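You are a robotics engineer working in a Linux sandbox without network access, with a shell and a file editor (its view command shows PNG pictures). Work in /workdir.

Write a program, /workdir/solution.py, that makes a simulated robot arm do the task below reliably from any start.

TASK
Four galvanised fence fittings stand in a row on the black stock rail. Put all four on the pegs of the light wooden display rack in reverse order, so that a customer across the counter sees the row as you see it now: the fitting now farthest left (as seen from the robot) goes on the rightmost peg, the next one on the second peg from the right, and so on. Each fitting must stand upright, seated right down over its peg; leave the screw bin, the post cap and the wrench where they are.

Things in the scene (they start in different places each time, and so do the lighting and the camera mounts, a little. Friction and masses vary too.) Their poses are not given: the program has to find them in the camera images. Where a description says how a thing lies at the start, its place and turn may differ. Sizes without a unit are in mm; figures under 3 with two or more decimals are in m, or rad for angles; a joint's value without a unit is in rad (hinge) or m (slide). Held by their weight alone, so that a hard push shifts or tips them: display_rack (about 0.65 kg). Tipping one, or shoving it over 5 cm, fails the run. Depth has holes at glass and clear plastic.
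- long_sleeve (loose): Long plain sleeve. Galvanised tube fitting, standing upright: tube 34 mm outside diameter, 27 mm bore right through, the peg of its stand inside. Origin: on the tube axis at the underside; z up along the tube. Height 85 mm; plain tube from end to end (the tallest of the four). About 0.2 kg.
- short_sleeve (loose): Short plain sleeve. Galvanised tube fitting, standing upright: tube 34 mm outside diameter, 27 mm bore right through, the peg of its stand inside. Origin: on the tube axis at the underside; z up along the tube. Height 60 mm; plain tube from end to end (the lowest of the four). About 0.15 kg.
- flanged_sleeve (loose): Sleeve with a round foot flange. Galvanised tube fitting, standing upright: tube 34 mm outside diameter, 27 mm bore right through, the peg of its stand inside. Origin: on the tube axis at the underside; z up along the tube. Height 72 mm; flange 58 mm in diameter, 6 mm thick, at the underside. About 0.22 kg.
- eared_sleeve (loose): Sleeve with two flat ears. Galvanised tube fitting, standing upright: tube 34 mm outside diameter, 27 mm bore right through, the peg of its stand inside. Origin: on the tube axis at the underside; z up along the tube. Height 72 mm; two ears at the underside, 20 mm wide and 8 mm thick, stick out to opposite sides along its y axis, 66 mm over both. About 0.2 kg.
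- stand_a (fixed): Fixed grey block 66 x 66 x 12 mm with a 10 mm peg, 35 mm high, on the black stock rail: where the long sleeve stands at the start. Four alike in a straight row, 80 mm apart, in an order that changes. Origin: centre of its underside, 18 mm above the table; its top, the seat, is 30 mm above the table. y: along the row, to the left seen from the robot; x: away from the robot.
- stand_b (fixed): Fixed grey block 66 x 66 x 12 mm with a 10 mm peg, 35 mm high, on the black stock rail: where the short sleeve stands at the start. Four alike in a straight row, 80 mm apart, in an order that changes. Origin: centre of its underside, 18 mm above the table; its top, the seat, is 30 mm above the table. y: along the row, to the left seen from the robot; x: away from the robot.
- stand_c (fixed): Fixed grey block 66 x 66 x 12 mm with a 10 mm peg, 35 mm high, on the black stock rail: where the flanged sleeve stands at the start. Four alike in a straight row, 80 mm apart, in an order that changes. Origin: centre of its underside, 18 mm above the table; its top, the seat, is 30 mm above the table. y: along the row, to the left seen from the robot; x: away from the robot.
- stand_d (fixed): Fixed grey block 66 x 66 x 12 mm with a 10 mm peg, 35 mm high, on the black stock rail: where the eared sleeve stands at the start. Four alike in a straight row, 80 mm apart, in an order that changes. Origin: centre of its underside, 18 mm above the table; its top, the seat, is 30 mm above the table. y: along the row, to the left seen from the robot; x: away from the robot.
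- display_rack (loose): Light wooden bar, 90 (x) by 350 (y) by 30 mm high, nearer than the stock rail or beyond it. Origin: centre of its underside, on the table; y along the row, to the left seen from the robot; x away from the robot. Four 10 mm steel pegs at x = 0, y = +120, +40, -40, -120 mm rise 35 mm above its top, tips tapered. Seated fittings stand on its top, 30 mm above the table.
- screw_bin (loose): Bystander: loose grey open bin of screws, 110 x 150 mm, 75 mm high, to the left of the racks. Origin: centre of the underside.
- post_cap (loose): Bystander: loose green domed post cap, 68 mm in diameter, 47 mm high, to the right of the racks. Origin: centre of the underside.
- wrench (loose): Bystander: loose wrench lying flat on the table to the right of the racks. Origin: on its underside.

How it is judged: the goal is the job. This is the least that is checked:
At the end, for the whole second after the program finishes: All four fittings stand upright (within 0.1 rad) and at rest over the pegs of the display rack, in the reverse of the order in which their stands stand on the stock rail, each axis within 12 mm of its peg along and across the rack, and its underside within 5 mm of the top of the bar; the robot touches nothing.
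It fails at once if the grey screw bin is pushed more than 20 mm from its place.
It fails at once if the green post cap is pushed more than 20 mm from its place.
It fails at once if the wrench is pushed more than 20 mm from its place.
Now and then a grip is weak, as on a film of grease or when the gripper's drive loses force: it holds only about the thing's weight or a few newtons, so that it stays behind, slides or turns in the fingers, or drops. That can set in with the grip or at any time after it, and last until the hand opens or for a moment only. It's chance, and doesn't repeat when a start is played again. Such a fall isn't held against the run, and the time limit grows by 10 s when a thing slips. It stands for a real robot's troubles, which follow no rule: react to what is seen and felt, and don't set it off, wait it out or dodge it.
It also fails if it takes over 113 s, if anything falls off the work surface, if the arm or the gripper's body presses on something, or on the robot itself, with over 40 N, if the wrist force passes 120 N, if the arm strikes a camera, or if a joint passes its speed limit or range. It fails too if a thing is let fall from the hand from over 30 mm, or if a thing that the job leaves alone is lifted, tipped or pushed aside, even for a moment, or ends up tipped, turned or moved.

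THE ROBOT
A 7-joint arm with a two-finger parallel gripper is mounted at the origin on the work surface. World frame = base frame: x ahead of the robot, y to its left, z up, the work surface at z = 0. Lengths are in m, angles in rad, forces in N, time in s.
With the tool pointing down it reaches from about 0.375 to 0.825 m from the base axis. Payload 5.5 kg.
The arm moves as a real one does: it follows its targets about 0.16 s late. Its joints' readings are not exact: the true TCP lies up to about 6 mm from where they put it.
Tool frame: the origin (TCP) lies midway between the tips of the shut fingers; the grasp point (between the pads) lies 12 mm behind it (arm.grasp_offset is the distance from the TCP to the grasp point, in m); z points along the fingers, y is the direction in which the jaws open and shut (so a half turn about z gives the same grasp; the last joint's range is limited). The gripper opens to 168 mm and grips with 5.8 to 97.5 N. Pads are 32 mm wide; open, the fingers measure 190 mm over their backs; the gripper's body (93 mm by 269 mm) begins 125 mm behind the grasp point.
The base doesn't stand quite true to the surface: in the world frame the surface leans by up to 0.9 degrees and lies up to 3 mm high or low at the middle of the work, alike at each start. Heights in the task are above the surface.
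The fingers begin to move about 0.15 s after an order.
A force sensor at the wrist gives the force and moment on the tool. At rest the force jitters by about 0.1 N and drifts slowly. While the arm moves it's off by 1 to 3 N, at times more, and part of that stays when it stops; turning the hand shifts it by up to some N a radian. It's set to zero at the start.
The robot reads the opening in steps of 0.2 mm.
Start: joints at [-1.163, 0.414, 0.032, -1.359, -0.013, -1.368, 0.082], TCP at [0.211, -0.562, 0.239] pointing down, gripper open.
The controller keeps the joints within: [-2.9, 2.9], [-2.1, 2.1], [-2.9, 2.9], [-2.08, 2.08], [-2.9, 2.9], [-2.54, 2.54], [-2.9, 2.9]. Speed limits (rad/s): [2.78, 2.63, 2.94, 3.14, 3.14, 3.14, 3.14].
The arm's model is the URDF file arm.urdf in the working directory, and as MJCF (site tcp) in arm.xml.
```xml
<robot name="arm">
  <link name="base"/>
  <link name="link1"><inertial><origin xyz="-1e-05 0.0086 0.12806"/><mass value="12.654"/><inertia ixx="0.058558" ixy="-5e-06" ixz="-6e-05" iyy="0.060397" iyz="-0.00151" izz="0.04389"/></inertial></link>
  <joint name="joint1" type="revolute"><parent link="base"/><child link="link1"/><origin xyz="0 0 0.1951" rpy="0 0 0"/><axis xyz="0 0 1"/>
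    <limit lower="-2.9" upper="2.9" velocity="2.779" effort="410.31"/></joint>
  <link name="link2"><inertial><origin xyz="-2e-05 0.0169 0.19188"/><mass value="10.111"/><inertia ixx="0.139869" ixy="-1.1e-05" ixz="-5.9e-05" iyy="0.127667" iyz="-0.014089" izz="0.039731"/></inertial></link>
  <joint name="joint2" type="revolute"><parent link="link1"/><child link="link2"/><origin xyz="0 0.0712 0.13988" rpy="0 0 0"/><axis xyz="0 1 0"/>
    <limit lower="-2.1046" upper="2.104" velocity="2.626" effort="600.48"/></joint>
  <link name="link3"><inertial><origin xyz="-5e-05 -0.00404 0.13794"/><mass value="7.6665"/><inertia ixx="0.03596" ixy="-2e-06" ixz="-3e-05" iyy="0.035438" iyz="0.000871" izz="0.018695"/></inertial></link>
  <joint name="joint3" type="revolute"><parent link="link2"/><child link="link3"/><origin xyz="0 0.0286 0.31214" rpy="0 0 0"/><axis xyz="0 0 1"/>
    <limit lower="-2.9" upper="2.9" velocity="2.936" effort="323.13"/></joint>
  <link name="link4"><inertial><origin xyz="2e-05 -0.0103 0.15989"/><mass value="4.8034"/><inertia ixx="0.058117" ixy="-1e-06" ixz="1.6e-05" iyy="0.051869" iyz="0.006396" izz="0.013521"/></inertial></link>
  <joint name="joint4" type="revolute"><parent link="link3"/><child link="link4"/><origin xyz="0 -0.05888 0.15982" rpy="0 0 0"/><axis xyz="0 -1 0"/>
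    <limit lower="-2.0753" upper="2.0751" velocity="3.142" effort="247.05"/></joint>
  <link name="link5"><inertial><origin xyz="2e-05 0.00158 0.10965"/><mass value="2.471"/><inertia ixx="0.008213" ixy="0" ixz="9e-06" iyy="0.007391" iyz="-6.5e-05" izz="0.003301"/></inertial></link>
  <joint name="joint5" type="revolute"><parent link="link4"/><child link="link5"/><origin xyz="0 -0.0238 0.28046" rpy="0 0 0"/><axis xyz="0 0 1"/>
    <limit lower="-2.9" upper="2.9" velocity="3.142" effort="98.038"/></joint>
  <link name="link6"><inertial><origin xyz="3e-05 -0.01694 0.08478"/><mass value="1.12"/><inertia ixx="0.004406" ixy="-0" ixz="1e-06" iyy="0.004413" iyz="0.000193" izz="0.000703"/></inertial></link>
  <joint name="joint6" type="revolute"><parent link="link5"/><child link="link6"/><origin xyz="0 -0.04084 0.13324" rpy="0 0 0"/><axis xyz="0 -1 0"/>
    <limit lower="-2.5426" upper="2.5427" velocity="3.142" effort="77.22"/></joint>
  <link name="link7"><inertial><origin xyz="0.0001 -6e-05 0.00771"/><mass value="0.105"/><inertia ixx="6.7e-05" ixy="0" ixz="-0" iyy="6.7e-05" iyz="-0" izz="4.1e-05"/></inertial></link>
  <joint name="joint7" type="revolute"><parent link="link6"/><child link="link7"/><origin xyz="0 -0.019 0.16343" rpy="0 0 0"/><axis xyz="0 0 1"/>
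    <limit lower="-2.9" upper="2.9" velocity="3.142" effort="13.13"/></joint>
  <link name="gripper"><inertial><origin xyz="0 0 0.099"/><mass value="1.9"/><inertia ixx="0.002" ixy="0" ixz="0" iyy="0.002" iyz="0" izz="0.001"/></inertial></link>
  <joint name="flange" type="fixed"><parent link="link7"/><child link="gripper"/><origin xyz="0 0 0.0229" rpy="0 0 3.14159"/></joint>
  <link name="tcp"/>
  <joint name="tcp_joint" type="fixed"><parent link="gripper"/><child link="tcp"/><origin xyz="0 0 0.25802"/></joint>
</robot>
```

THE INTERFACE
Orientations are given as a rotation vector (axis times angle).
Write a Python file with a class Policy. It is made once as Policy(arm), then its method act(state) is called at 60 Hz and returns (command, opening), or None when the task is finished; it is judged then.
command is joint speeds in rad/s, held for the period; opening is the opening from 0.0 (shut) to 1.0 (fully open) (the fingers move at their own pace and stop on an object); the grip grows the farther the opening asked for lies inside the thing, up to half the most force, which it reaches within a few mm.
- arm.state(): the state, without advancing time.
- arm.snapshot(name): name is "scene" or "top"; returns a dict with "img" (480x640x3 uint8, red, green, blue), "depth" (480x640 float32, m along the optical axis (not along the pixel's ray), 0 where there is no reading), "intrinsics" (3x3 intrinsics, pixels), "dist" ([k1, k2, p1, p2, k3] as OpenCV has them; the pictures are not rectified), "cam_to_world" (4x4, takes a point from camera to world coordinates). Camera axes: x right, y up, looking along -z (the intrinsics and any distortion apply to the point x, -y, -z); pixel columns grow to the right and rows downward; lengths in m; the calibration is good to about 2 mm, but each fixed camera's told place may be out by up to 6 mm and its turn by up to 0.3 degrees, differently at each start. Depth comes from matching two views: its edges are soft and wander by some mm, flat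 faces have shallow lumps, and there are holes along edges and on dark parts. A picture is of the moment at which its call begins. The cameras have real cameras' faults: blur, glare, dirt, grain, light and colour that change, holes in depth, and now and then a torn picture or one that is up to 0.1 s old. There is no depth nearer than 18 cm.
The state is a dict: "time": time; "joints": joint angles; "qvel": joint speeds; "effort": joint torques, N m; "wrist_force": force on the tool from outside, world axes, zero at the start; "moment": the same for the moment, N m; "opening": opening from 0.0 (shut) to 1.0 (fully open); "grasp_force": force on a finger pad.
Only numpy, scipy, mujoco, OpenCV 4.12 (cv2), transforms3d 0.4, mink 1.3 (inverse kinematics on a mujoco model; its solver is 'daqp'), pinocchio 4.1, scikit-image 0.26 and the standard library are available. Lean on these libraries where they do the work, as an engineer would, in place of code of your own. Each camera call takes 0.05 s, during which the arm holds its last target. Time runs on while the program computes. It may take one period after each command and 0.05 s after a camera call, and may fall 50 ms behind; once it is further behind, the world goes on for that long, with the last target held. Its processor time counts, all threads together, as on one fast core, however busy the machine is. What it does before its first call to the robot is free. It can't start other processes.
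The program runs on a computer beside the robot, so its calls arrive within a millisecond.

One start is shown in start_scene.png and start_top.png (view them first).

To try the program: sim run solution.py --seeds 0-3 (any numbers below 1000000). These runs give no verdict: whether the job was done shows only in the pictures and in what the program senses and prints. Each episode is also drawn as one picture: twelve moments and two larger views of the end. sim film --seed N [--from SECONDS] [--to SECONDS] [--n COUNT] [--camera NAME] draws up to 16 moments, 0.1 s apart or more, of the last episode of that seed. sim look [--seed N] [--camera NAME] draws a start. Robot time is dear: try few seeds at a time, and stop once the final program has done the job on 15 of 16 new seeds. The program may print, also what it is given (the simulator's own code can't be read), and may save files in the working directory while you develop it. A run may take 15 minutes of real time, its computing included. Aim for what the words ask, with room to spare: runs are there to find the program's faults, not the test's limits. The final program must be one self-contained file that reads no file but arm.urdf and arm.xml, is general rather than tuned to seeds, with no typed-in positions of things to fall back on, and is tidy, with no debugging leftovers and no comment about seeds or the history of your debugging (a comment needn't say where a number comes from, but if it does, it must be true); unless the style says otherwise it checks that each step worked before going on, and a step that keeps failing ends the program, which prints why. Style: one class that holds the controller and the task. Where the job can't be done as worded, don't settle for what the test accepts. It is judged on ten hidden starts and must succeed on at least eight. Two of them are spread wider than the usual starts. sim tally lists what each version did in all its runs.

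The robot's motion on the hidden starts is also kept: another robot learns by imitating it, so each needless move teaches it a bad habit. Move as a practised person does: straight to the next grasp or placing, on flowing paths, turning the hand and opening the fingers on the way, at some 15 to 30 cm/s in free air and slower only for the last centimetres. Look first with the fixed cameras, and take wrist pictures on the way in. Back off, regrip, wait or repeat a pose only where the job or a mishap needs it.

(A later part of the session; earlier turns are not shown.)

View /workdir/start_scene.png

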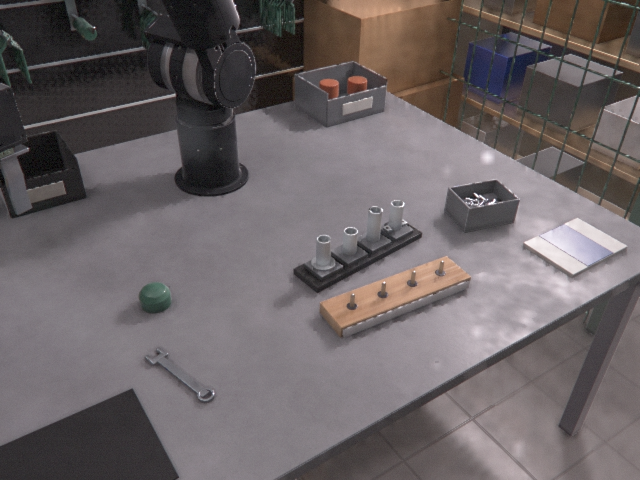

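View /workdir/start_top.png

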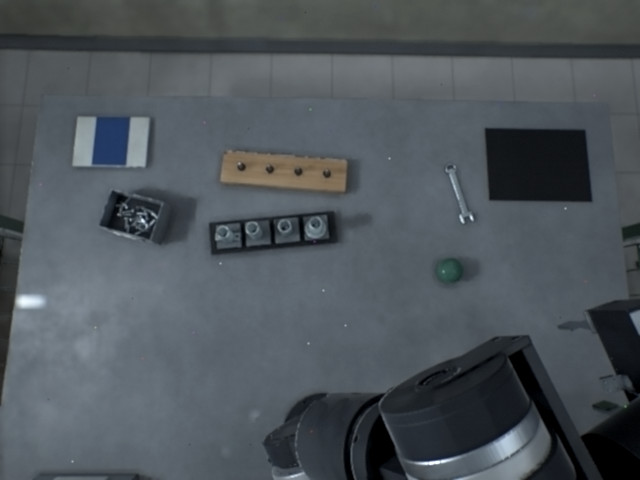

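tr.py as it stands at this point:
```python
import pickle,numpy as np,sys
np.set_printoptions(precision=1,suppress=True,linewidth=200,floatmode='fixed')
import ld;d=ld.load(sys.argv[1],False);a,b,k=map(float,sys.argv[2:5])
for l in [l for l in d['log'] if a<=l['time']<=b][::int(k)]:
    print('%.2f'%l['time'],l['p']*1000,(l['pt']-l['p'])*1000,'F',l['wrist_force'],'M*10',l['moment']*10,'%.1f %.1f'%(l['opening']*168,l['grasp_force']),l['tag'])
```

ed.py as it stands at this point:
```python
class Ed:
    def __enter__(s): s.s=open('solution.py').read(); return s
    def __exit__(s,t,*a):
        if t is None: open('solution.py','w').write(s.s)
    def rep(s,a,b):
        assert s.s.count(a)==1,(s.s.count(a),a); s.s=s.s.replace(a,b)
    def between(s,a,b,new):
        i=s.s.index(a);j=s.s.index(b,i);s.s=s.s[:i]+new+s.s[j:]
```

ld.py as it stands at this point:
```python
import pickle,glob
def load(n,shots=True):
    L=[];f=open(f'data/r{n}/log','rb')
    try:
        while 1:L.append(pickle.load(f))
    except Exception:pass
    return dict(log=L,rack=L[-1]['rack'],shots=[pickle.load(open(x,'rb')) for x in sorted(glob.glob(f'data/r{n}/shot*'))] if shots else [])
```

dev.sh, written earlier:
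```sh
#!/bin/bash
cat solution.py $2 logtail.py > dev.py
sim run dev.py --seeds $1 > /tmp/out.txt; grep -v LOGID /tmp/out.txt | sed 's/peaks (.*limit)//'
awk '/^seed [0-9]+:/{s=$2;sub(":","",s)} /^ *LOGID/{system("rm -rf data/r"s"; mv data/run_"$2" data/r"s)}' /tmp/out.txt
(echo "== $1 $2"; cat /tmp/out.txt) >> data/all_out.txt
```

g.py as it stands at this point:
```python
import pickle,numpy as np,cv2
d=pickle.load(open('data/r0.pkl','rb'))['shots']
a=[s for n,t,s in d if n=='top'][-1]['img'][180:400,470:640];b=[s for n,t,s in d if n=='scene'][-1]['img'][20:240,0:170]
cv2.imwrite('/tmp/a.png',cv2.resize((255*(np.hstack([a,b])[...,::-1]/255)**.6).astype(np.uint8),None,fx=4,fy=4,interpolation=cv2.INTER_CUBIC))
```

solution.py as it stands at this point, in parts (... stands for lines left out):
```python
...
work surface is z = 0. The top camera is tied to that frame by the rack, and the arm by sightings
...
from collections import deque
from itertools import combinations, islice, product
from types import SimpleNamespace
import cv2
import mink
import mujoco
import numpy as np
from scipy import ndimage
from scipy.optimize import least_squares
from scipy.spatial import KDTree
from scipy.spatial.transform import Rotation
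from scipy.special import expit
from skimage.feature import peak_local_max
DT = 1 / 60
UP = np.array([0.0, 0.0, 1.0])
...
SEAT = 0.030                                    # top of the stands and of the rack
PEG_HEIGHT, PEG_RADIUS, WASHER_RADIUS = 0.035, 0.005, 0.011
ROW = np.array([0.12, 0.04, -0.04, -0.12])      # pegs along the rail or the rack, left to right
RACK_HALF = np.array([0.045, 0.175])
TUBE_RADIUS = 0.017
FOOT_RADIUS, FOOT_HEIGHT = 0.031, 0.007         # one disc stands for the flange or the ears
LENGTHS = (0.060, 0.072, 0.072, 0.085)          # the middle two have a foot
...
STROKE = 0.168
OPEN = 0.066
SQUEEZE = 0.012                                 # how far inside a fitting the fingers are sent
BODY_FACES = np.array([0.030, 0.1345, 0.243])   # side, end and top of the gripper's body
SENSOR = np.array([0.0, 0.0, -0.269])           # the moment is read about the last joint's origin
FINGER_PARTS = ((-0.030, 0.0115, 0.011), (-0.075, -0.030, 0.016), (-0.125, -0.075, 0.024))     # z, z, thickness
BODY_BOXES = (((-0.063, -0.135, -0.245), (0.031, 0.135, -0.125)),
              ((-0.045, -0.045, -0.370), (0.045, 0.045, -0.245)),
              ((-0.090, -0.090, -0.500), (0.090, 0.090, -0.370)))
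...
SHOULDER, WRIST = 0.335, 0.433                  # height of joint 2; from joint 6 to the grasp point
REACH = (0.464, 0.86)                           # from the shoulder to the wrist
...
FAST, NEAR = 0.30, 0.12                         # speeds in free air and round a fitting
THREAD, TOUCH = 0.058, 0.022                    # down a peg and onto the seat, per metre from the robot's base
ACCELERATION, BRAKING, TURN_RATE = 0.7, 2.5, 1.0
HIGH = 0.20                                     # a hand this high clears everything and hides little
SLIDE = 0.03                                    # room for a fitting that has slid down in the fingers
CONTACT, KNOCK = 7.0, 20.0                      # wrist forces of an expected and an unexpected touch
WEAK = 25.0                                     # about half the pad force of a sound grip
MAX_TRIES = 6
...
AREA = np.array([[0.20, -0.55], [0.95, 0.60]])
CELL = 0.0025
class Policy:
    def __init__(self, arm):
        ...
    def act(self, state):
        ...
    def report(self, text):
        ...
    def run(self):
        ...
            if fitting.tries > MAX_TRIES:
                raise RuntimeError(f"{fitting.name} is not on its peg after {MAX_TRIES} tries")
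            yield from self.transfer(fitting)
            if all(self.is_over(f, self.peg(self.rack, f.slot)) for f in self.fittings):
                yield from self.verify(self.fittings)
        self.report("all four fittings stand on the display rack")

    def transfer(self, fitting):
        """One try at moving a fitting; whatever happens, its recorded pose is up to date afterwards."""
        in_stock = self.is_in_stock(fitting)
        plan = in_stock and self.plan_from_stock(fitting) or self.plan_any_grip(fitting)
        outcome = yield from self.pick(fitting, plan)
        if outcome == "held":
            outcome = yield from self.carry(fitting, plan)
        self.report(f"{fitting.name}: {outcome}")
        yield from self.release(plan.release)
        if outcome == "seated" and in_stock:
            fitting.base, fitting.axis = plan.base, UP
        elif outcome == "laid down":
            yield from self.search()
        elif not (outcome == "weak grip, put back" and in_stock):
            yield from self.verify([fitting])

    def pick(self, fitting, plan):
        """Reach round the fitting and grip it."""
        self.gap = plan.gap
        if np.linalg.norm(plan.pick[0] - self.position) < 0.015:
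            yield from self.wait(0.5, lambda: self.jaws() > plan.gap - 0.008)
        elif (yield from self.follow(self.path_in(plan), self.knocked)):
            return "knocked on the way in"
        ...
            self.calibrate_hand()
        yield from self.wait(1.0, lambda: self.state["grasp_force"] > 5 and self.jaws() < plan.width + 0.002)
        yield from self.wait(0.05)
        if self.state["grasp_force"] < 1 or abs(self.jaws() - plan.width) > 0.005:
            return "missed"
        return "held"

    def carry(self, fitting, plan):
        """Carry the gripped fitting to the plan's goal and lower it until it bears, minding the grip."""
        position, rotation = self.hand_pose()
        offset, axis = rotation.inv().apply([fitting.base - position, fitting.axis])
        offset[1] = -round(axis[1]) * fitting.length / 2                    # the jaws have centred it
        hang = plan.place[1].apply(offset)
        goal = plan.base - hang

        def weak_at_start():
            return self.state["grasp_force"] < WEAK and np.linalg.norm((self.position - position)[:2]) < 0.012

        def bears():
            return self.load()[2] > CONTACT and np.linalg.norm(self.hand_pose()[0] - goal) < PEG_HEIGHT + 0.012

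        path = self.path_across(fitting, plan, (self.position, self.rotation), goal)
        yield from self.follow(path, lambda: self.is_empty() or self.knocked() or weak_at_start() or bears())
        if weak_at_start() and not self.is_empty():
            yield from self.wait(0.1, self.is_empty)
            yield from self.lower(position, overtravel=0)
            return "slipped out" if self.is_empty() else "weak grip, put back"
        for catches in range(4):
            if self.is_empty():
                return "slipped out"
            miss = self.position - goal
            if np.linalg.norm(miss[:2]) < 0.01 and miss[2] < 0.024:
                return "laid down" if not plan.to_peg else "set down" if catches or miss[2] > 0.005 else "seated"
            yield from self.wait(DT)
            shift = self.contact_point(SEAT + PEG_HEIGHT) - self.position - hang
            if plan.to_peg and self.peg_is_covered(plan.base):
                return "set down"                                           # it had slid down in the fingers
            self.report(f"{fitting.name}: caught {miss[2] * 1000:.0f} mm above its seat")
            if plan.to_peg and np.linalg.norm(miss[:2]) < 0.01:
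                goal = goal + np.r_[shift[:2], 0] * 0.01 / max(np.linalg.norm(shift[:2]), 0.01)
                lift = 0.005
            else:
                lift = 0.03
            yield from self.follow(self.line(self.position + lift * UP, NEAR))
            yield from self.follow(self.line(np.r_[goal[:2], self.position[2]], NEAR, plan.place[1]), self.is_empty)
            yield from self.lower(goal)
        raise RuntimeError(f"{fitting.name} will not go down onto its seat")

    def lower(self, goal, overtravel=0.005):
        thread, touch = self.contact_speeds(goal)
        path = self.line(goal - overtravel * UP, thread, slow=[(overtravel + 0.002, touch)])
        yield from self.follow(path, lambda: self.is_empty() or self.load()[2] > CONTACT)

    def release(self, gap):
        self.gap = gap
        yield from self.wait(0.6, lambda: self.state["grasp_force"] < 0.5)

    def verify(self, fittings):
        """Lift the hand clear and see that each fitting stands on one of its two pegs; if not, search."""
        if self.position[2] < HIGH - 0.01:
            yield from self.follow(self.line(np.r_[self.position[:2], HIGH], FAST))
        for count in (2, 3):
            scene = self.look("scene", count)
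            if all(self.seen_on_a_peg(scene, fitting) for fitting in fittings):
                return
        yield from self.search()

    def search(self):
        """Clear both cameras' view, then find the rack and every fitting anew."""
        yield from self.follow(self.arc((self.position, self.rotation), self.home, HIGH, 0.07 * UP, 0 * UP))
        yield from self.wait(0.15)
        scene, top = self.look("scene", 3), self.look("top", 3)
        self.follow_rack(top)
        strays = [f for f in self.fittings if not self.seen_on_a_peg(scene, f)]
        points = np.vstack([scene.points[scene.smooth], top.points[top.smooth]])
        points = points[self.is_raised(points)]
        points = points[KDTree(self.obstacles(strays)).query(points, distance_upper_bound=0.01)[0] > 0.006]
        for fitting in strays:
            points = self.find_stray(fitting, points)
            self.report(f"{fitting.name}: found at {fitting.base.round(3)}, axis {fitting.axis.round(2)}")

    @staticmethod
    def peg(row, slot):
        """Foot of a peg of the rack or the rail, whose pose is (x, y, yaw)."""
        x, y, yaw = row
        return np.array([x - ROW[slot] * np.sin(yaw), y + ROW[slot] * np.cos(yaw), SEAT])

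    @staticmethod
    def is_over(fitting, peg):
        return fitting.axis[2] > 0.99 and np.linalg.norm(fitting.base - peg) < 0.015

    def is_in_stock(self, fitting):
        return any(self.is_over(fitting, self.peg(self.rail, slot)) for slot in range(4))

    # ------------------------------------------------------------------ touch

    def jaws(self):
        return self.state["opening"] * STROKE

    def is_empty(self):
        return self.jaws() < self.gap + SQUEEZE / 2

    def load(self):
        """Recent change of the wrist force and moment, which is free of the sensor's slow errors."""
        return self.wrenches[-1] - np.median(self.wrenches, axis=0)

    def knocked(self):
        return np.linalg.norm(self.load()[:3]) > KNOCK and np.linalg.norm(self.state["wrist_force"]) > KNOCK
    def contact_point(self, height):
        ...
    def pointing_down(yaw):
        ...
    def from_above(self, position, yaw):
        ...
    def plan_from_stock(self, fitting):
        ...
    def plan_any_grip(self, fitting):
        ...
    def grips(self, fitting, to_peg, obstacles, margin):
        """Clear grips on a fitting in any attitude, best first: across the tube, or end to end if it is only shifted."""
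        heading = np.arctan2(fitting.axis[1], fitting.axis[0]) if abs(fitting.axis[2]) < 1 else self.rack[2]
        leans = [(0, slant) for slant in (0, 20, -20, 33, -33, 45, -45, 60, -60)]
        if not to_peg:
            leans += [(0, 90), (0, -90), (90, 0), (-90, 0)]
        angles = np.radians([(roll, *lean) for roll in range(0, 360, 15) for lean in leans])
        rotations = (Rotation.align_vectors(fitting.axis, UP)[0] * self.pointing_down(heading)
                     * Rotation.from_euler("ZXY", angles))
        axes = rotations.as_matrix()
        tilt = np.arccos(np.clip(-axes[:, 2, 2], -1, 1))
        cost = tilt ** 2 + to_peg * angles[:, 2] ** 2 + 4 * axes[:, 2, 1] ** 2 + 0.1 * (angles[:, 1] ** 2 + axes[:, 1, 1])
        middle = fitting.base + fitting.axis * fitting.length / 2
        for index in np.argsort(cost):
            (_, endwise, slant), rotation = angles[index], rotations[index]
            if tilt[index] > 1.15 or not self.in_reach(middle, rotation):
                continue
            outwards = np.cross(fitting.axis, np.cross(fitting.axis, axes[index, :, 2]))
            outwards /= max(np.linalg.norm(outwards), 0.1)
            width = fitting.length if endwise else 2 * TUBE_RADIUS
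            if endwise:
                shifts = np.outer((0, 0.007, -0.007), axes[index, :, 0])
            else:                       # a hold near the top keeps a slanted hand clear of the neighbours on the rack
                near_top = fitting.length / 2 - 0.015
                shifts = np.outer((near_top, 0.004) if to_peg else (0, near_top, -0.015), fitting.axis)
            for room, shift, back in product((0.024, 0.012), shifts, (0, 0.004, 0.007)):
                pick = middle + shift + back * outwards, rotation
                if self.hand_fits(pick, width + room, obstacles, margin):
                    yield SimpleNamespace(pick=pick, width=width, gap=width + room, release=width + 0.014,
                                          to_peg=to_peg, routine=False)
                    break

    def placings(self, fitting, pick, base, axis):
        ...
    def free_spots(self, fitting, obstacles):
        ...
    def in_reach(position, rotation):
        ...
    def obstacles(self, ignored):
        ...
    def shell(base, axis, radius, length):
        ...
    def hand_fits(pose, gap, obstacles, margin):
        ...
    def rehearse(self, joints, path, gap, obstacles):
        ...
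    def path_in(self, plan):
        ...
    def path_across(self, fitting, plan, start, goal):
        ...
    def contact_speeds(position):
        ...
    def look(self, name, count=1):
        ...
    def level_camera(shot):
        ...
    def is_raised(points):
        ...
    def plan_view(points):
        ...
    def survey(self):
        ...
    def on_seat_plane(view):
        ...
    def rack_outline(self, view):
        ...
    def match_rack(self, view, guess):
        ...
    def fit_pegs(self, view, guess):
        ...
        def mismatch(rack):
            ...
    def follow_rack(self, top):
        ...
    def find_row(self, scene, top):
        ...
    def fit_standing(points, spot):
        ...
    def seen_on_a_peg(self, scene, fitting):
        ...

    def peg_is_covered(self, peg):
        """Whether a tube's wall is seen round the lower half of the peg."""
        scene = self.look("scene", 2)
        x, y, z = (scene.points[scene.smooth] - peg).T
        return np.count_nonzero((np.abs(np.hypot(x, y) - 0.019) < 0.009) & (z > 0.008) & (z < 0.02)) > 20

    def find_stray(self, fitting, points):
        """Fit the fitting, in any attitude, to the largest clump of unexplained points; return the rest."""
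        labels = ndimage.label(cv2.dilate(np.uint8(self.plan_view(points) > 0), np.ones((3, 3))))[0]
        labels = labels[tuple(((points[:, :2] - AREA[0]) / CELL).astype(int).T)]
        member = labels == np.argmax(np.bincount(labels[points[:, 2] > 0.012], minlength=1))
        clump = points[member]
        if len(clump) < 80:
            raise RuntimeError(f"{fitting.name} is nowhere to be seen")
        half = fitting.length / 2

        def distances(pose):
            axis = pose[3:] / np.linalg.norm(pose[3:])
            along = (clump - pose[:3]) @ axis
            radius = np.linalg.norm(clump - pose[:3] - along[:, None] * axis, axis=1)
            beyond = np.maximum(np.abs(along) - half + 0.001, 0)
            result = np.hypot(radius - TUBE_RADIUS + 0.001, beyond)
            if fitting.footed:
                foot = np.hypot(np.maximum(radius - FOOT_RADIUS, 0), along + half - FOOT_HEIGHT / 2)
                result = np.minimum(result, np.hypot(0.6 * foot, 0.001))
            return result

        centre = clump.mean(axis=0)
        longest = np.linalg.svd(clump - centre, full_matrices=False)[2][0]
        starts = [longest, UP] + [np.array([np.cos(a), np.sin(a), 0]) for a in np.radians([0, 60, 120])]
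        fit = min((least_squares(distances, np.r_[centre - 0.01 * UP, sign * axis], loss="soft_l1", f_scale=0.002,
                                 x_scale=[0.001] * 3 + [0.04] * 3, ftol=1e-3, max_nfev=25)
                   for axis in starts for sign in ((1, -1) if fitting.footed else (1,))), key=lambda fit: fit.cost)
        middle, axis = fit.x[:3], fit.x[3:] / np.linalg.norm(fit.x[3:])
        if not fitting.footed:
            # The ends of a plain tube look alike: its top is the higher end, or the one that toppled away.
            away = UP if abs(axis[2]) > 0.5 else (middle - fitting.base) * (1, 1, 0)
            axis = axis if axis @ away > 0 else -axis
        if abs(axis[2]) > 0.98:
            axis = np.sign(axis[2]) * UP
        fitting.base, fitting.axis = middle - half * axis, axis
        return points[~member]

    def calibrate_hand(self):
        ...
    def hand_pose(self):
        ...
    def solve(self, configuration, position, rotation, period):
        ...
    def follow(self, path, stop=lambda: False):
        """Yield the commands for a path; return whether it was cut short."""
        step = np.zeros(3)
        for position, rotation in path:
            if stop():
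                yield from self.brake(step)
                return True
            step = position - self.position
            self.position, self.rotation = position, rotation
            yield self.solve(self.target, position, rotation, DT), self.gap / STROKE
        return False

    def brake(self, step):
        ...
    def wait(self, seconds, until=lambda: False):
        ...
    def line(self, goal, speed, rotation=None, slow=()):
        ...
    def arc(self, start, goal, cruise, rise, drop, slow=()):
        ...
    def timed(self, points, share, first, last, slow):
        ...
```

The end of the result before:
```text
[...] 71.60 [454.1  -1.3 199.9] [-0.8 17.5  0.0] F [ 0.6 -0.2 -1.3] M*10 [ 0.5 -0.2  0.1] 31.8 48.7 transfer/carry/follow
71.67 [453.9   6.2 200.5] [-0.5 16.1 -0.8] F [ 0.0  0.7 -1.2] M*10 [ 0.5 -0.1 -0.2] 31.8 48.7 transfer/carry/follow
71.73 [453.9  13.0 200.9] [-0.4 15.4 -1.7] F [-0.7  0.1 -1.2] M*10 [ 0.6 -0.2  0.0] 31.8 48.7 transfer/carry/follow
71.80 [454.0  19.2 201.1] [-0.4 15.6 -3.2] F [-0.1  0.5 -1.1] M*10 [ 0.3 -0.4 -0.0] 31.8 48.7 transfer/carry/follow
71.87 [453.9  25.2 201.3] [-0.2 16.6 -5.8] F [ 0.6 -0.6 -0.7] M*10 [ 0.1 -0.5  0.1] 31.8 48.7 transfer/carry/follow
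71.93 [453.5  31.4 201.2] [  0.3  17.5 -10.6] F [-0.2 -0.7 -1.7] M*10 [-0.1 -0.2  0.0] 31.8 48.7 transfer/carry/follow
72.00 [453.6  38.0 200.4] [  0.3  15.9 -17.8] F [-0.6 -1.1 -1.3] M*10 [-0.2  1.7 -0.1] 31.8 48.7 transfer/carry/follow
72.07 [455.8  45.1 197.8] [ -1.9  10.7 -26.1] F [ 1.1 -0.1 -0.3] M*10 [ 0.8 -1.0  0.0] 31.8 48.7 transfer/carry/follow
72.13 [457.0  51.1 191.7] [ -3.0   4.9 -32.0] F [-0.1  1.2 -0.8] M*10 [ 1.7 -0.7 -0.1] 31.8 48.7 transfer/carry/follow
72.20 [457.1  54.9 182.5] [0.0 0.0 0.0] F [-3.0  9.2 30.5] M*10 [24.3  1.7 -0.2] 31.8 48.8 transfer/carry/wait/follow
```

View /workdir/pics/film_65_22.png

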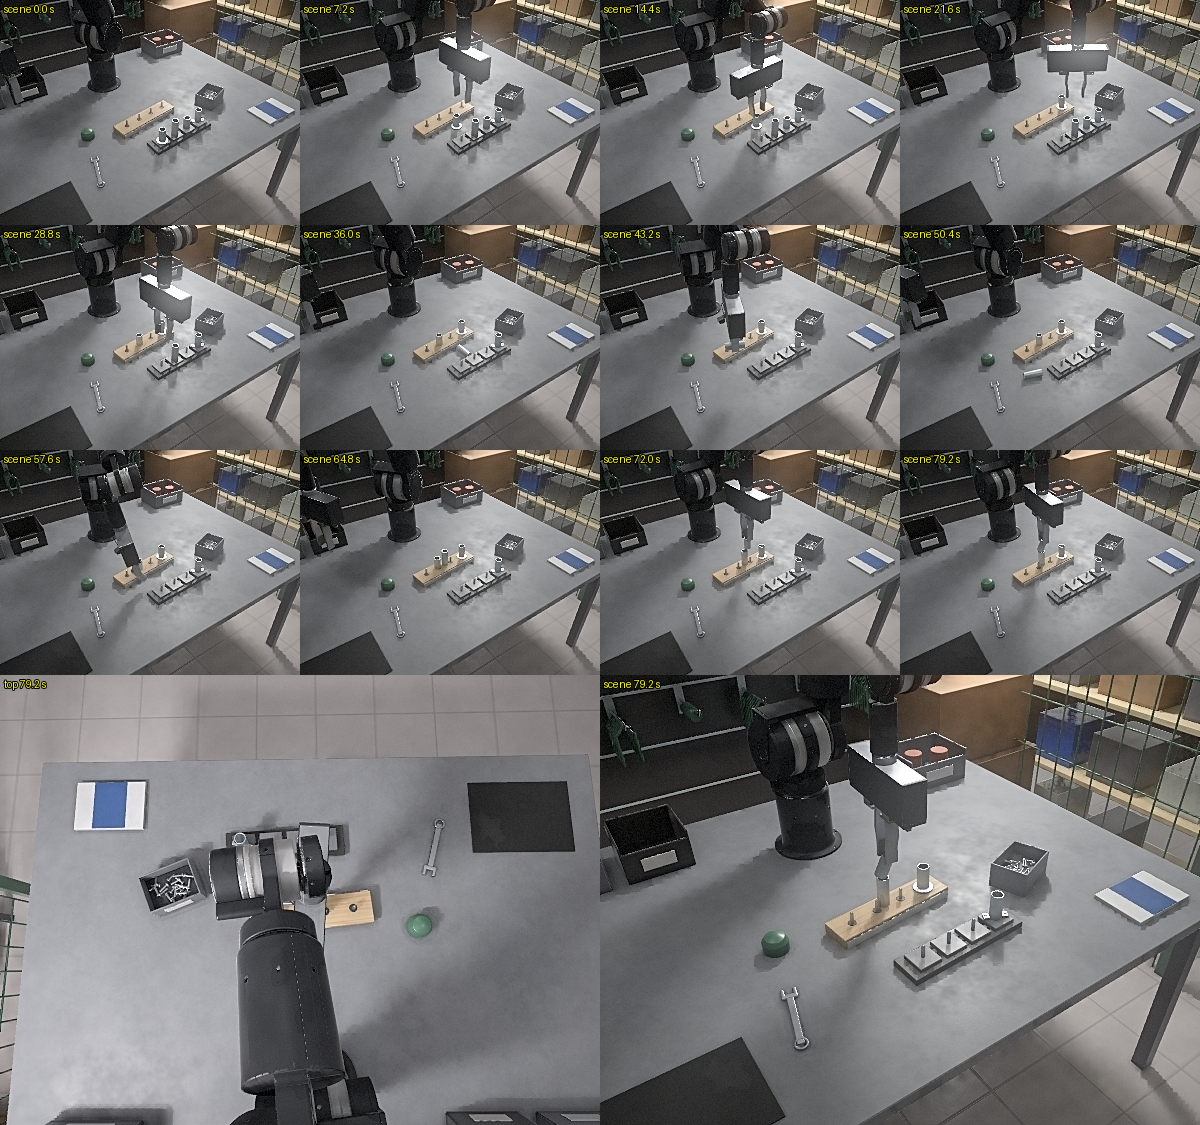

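```bash
cd /workdir; python tr.py 22 55.31 55.42 1; python - <<'E'
from ed import Ed
with Ed() as e:
    e.between("    def transfer","    def pick",'''    def transfer(self, fitting):
        """One try at moving a fitting; whatever happens, its recorded pose is up to date afterwards."""
        in_stock = self.is_in_stock(fitting)
        plan = (in_stock and self.plan_from_stock(fitting)) or self.plan_any_grip(fitting)
        outcome = yield from self.pick(fitting, plan)
        if outcome == "held":
            outcome = yield from self.carry(fitting, plan)
        self.report(f"{fitting.name}: {outcome}")
        self.gap = plan.release
        yield from self.wait(0.6, lambda: self.state["grasp_force"] < 0.5)
        if outcome == "seated" and in_stock:
            fitting.base = plan.base
        elif outcome in ("laid down", "caught, put back"):
            yield from self.search()
        elif not (outcome == "weak grip, put back" and plan.routine):
            yield from self.verify([fitting])

''')
    e.between("    def carry","    def verify",'''    def carry(self, fitting, plan):
        """Carry the gripped fitting to the plan's goal and lower it until it bears, minding the grip."""
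        start = position, rotation = self.hand_pose()
        offset, axis = rotation.inv().apply([fitting.base - position, fitting.axis])
        offset[1] = -round(axis[1]) * fitting.length / 2        # the jaws have centred it
        goal = plan.base - plan.place[1].apply(offset)

        def event():
            hand = self.hand_pose()[0]
            if self.is_empty():
                return "slipped out"
            if self.state["grasp_force"] < WEAK and np.linalg.norm((self.position - position)[:2]) < 0.012:
                return "weak grip"
            if self.load()[2] > CONTACT and np.all(np.abs(hand - goal) < (0.008, 0.008, PEG_HEIGHT + 0.012)):
                return "bears"
            if self.knocked() and np.linalg.norm(hand - position) > 0.008:
                return "caught"
            return None

        outcome = yield from self.follow(self.path_across(fitting, plan, (self.position, self.rotation), goal), event)
        if outcome in (None, "bears"):
            outcome = (yield from self.seat(fitting, plan, goal)) if plan.to_peg else "laid down"
        if outcome in ("weak grip", "caught") and not self.is_empty():
            back = yield from self.put_back(start)
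            outcome += ", put back" if back else ", set down short"
        return "slipped out" if self.is_empty() else outcome

    def seat(self, fitting, plan, goal):
        """Judge where the lowered fitting has stopped; if on the peg's tip, move it towards the felt contact."""
        hang = plan.base - goal
        for catches in range(4):
            short = self.position[2] - goal[2]
            if short < PEG_HEIGHT - 0.011 or self.is_empty():
                return "set down" if catches or short > 0.005 else "seated"
            yield from self.wait(DT)
            shift = (self.contact_point(SEAT + PEG_HEIGHT) - self.position - hang) * (1, 1, 0)
            if self.peg_is_covered(plan.base):
                return "set down"                               # it had slid down in the fingers
            self.report(f"{fitting.name}: caught {short * 1000:.0f} mm above its seat")
            if catches < 3:
                goal = goal + shift * 0.01 / max(np.linalg.norm(shift), 0.01)
                yield from self.follow(self.line(self.position + 0.005 * UP, NEAR))
                yield from self.follow(self.line(np.r_[goal[:2], self.position[2]], NEAR))
                thread, touch = self.contact_speeds(goal)
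                yield from self.follow(self.line(goal - 0.005 * UP, thread, [(0.007, touch)]), self.is_down)
        return "caught"

    def put_back(self, pose):
        """Take the fitting back to the pose in which it was gripped; return whether the hand got there."""
        thread = self.contact_speeds(pose[0])[0]
        if np.linalg.norm((self.position - pose[0])[:2]) < 0.004:
            path = self.line(pose[0], thread)
        else:
            far = np.linalg.norm((self.position - pose[0])[:2]) > 0.03
            drop = 0.07 if far else np.clip(self.position[2] - pose[0][2], 0, 0.05)
            path = self.arc((self.position, self.rotation), pose, HIGH if far else self.position[2],
                            0.04 * far * UP, drop * UP, [(0.05, thread)])
        yield from self.follow(path, self.is_down)
        return np.linalg.norm(self.position - pose[0]) < 0.01

''')
    e.rep('''    def load(self):''','''    def is_down(self):
        return self.is_empty() or self.load()[2] > CONTACT

    def load(self):''')
    e.rep('''        """Yield the commands for a path; return whether it was cut short."""''','''        """Yield the commands for a path; if `stop` gives a reason to cut it short, return that."""''')
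    e.rep('''            if stop():
                yield from self.brake(step)
                return True
''','''            if reason := stop():
                yield from self.brake(step)
                return reason
''')
    e.rep('''self.gap / STROKE
        return False
''','''self.gap / STROKE
        return None
''')
    e.between("    def line(","    def arc(",'''    def line(self, goal, speed, slow=()):
        return self.timed(np.array([self.position, goal]), [0, 1], self.rotation, self.rotation, [(np.inf, speed), *slow])

''')
    e.rep('''        for fitting in strays:
            points =''','''        for fitting in sorted(strays, key=lambda f: -np.count_nonzero(self.near_record(f, points))):
            points =''')
    e.rep('''    def find_stray(self, fitting, points):
        """Fit the fitting, in any attitude, to the largest clump of unexplained points; return the rest."""
''','''    @staticmethod
    def near_record(fitting, points):
        return np.linalg.norm(points - fitting.base - fitting.axis * fitting.length / 2, axis=1) < 0.03

    def find_stray(self, fitting, points):
        """Fit the fitting to a clump of unexplained points, where it was or else the largest; return the rest."""
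''')
    e.rep('''        member = labels == np.argmax(np.bincount(labels[points[:, 2] > 0.012], minlength=1))
''','''        votes = (points[:, 2] > 0.012) + 3 * self.near_record(fitting, points)
        member = labels == np.argmax(np.bincount(labels, votes, minlength=1))
''')
E
cat > sv.py <<'E'
import ld,re,sys,numpy as np,cv2
txt=open('data/all_out.txt').read();ims=[]
for n in sys.argv[1:]:
    blk=re.split(r'\nseed \d+',txt[txt.rindex(f'seed {n}:'):])[0];d=ld.load(n)
    for t,k,b,a in re.findall(r'([\d.]+) s  fitting (\d): found at \[(.*?)\], axis \[(.*?)\]',blk):
        b,a=np.array(b.split(),float),np.array(a.split(),float);pair=[]
        for cam in('top','scene'):
            s=min((x for x in d['shots'] if x[0]==cam),key=lambda x:abs(x[1]-float(t)))[2];T=s['cam_to_world']
            q=((np.array([b,b+a*.07])-T[:3,3])@T[:3,:3])*(1,-1,-1);uv=cv2.projectPoints(q,np.zeros(3),np.zeros(3),s['intrinsics'],np.array(s['dist']))[0][:,0];c=uv.mean(0)
            im=cv2.resize(cv2.getRectSubPix(s['img'][...,::-1].copy(),(75,75),tuple(c)),None,fx=4,fy=4,interpolation=cv2.INTER_CUBIC);u=((uv-c)*4+150).astype(int)
            cv2.arrowedLine(im,tuple(u[0]),tuple(u[1]),(0,0,255));cv2.putText(im,f'{n} {t} f{k}',(4,16),0,.5,(0,255,255));pair.append(im)
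        ims.append(np.hstack(pair))
while len(ims)%3:ims.append(ims[0]*0)
cv2.imwrite('/tmp/a.png',np.vstack([np.hstack(ims[i:i+3]) for i in range(0,len(ims),3)]))
E
python sv.py 20 21 6
```

View /tmp/a.png

```text
55.32 [ 622.4 -187.6   37.9] [ 0.3 -0.1 24.2] F [ 1.6  0.9 -3.2] M*10 [-20.0   5.9  -0.6] 32.5 48.5 transfer/carry/follow
55.33 [ 622.5 -187.7   40.1] [ 0.2 -0.1 24.8] F [ 2.2  0.9 -3.3] M*10 [-20.0   5.7  -0.7] 32.5 48.5 transfer/carry/follow
55.35 [ 622.6 -187.7   42.3] [ 0.1 -0.0 25.5] F [ 2.4  1.5 -2.9] M*10 [-20.0   5.8  -0.8] 32.5 48.5 transfer/carry/follow
55.37 [ 622.7 -187.8   44.7] [ 0.0  0.0 26.0] F [ 5.3  0.8 -1.9] M*10 [-18.5   2.0  -3.9] 32.5 36.5 transfer/carry/follow
55.38 [ 622.8 -187.8   47.2] [-0.1  0.0 26.6] F [ 1.2  1.3 -1.1] M*10 [-16.0   5.6   0.2] 32.5 26.1 transfer/carry/follow
55.40 [ 622.9 -187.8   49.7] [-0.2  0.1 26.5] F [ 2.8  0.5 -1.4] M*10 [-16.4   4.4  -1.0] 32.5 22.1 transfer/carry/follow/brake/follow
55.42 [ 623.0 -187.9   52.4] [-0.3  0.1 25.7] F [ 2.5  0.6 -1.4] M*10 [-15.8   4.4  -0.9] 32.5 20.3 transfer/carry/follow/brake/follow
```

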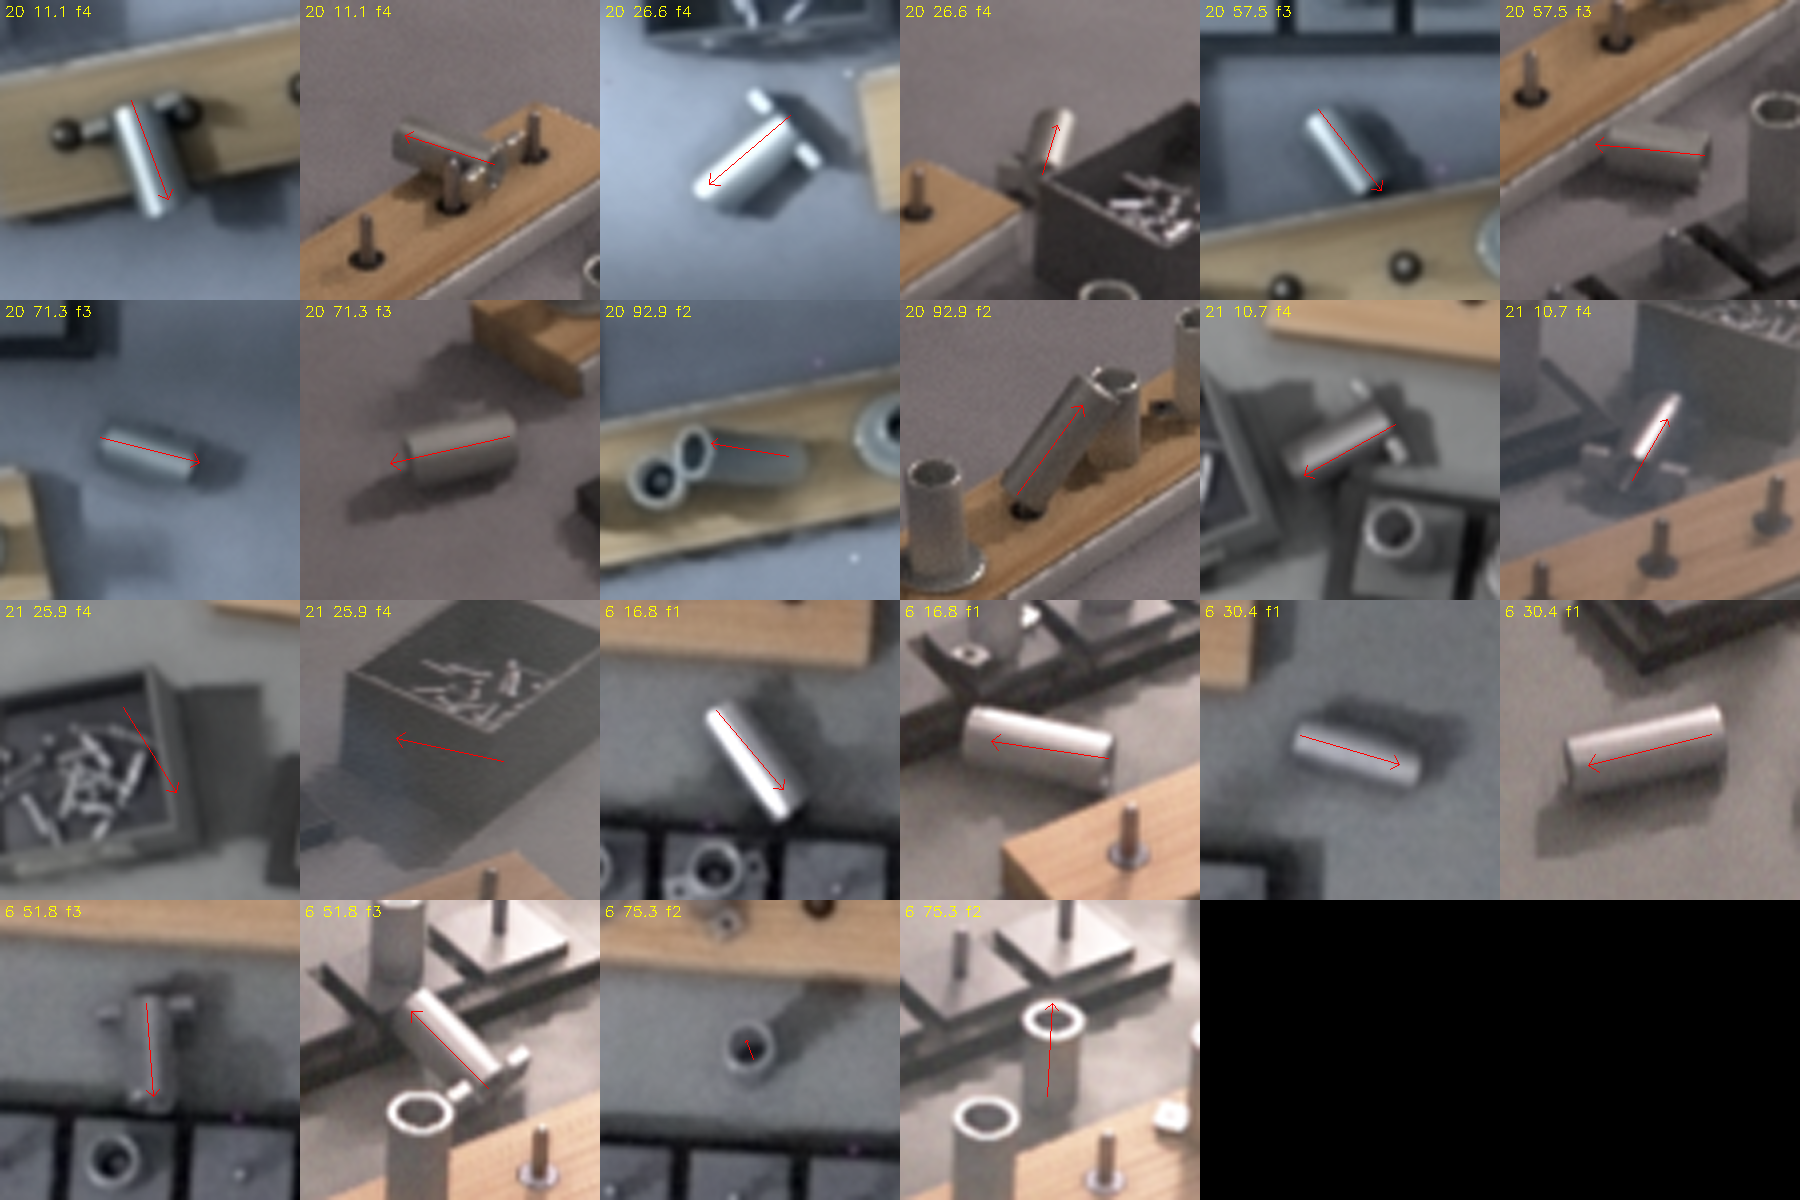

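```bash
cd /workdir; python - <<'E'
from ed import Ed
with Ed() as e:
    e.rep("else (0, near_top, -0.015), fitting.axis)","else (0, near_top), fitting.axis)")
E
./dev.sh 21-24 t_drop.py | grep -v "hand \["
```

```text
seed 21: ran (109.38 s, 1.83 s of it while the program computed)
  : {'wrist_N': 25.15, 'joint_speed': 0.72}
  printed:
    DROP 5.7 0.072 [0.59  0.091 0.17 ]
      6.1 s  fitting 4: slipped out
     10.8 s  fitting 4: found at [0.612 0.21  0.018], axis [-0.59  0.81 -0.01]
     21.1 s  fitting 4: laid down
     25.8 s  fitting 4: found at [0.455 0.267 0.017], axis [-0.55  0.83 -0.01]
     37.2 s  fitting 4: seated
    DROP 45.3 0.085 [0.636 0.029 0.182]
     45.7 s  fitting 1: slipped out
     50.0 s  the rack has shifted by [ 0.003 -0.001  0.011]
     50.0 s  fitting 1: found at [0.543 0.07  0.017], axis [ 1.   -0.08 -0.01]
     59.7 s  fitting 1: seated
    DROP 66.8 0.06 [0.572 0.08  0.169]
     67.1 s  fitting 3: slipped out
     71.7 s  fitting 3: found at [0.598 0.155 0.017], axis [-0.02  1.   -0.02]
     82.1 s  fitting 3: laid down
     86.9 s  fitting 3: found at [0.407 0.164 0.018], axis [-0.42  0.91 -0.04]
     99.6 s  fitting 3: seated
    106.6 s  fitting 2: seated
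    108.0 s  all four fittings stand on the display rack
seed 22: ran (84.63 s, 1.13 s of it while the program computed)
  : {'wrist_N': 62.36, 'joint_speed': 0.52}
  printed:
    DROP 6.2 0.072 [ 0.641 -0.003  0.183]
      6.5 s  fitting 4: slipped out
     10.6 s  fitting 4: found at [0.541 0.035 0.004], axis [0. 0. 1.]
     18.9 s  fitting 4: seated
     23.8 s  fitting 2: weak grip, put back
     28.4 s  fitting 2: seated
    DROP 32.3 0.085 [0.507 0.053 0.166]
     32.6 s  fitting 3: slipped out
     36.9 s  fitting 3: found at [0.617 0.072 0.017], axis [-0.98 -0.18  0.02]
     46.1 s  fitting 3: laid down
     50.4 s  fitting 3: found at [ 0.642 -0.122  0.017], axis [-0.28 -0.96 -0.01]
     60.6 s  fitting 3: seated
    DROP 67.9 0.072 [0.552 0.022 0.164]
     68.3 s  fitting 1: slipped out
     72.1 s  fitting 1: found at [0.54  0.008 0.014], axis [0.97 0.24 0.04]
     81.8 s  fitting 1: seated
     83.1 s  all four fittings stand on the display rack
seed 23: ran (105.52 s, 1.43 s of it while the program computed)
  : {'wrist_N': 37.48, 'joint_speed': 0.6}
  printed:
      5.0 s  fitting 4: weak grip, put back
      9.1 s  fitting 4: seated
    DROP 13.2 0.072 [ 0.623 -0.029  0.176]
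     13.5 s  fitting 1: slipped out
     17.7 s  fitting 1: found at [ 0.543 -0.087  0.018], axis [-0.09  1.   -0.03]
     26.5 s  fitting 1: laid down
     29.8 s  fitting 1: found at [ 0.558 -0.273  0.017], axis [ 0.39  0.92 -0.03]
     39.2 s  fitting 1: seated
    DROP 46.1 0.085 [0.532 0.011 0.183]
     46.5 s  fitting 3: slipped out
     50.7 s  fitting 3: found at [0.581 0.052 0.017], axis [-0.06  1.   -0.03]
     60.6 s  fitting 3: laid down
     65.1 s  fitting 3: found at [0.403 0.173 0.017], axis [-0.46  0.89  0.01]
     75.5 s  fitting 3: caught 36 mm above its seat
     76.7 s  fitting 3: caught 37 mm above its seat
     78.9 s  fitting 3: set down
    DROP 86.4 0.072 [0.536 0.042 0.158]
     86.8 s  fitting 2: slipped out
     91.1 s  the rack has shifted by [ 0.002 -0.002 -0.004]
     91.1 s  fitting 2: found at [0.59  0.04  0.032], axis [-0.41  0.88 -0.24]
    102.7 s  fitting 2: seated
    104.0 s  all four fittings stand on the display rack
seed 24: ran (80.53 s, 0.97 s of it while the program computed)
  : {'wrist_N': 82.79, 'joint_speed': 0.46}
  printed:
    DROP 6.1 0.085 [ 0.594 -0.043  0.166]
      6.5 s  fitting 4: slipped out
     10.6 s  fitting 4: found at [ 0.615 -0.031  0.017], axis [-0.41  0.91 -0.01]
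     21.2 s  fitting 4: seated
    DROP 29.2 0.072 [ 0.534 -0.077  0.177]
     29.6 s  fitting 1: slipped out
     33.0 s  the rack has shifted by [-0.003 -0.001  0.015]
     33.0 s  fitting 1: found at [ 0.492 -0.112  0.035], axis [0. 0. 1.]
     38.2 s  fitting 1: weak grip, put back
     42.5 s  fitting 1: found at [ 0.493 -0.113  0.034], axis [0. 0. 1.]
     50.1 s  fitting 1: set down
    DROP 56.0 0.06 [ 0.493 -0.01   0.145]
     56.3 s  fitting 3: slipped out
     60.6 s  the rack has shifted by [-0.001  0.003  0.012]
     60.6 s  fitting 3: found at [ 0.488 -0.006  0.046], axis [-0.79  0.23  0.57]
     69.3 s  fitting 3: seated
     77.8 s  fitting 2: seated
     79.1 s  all four fittings stand on the display rack
seed 21 drawn, picture: /workdir/pics/film_69_21.png
seed 22 drawn, picture: /workdir/pics/film_69_22.png
seed 23 drawn, picture: /workdir/pics/film_69_23.png
seed 24 drawn, picture: /workdir/pics/film_69_24.png
4 run
```

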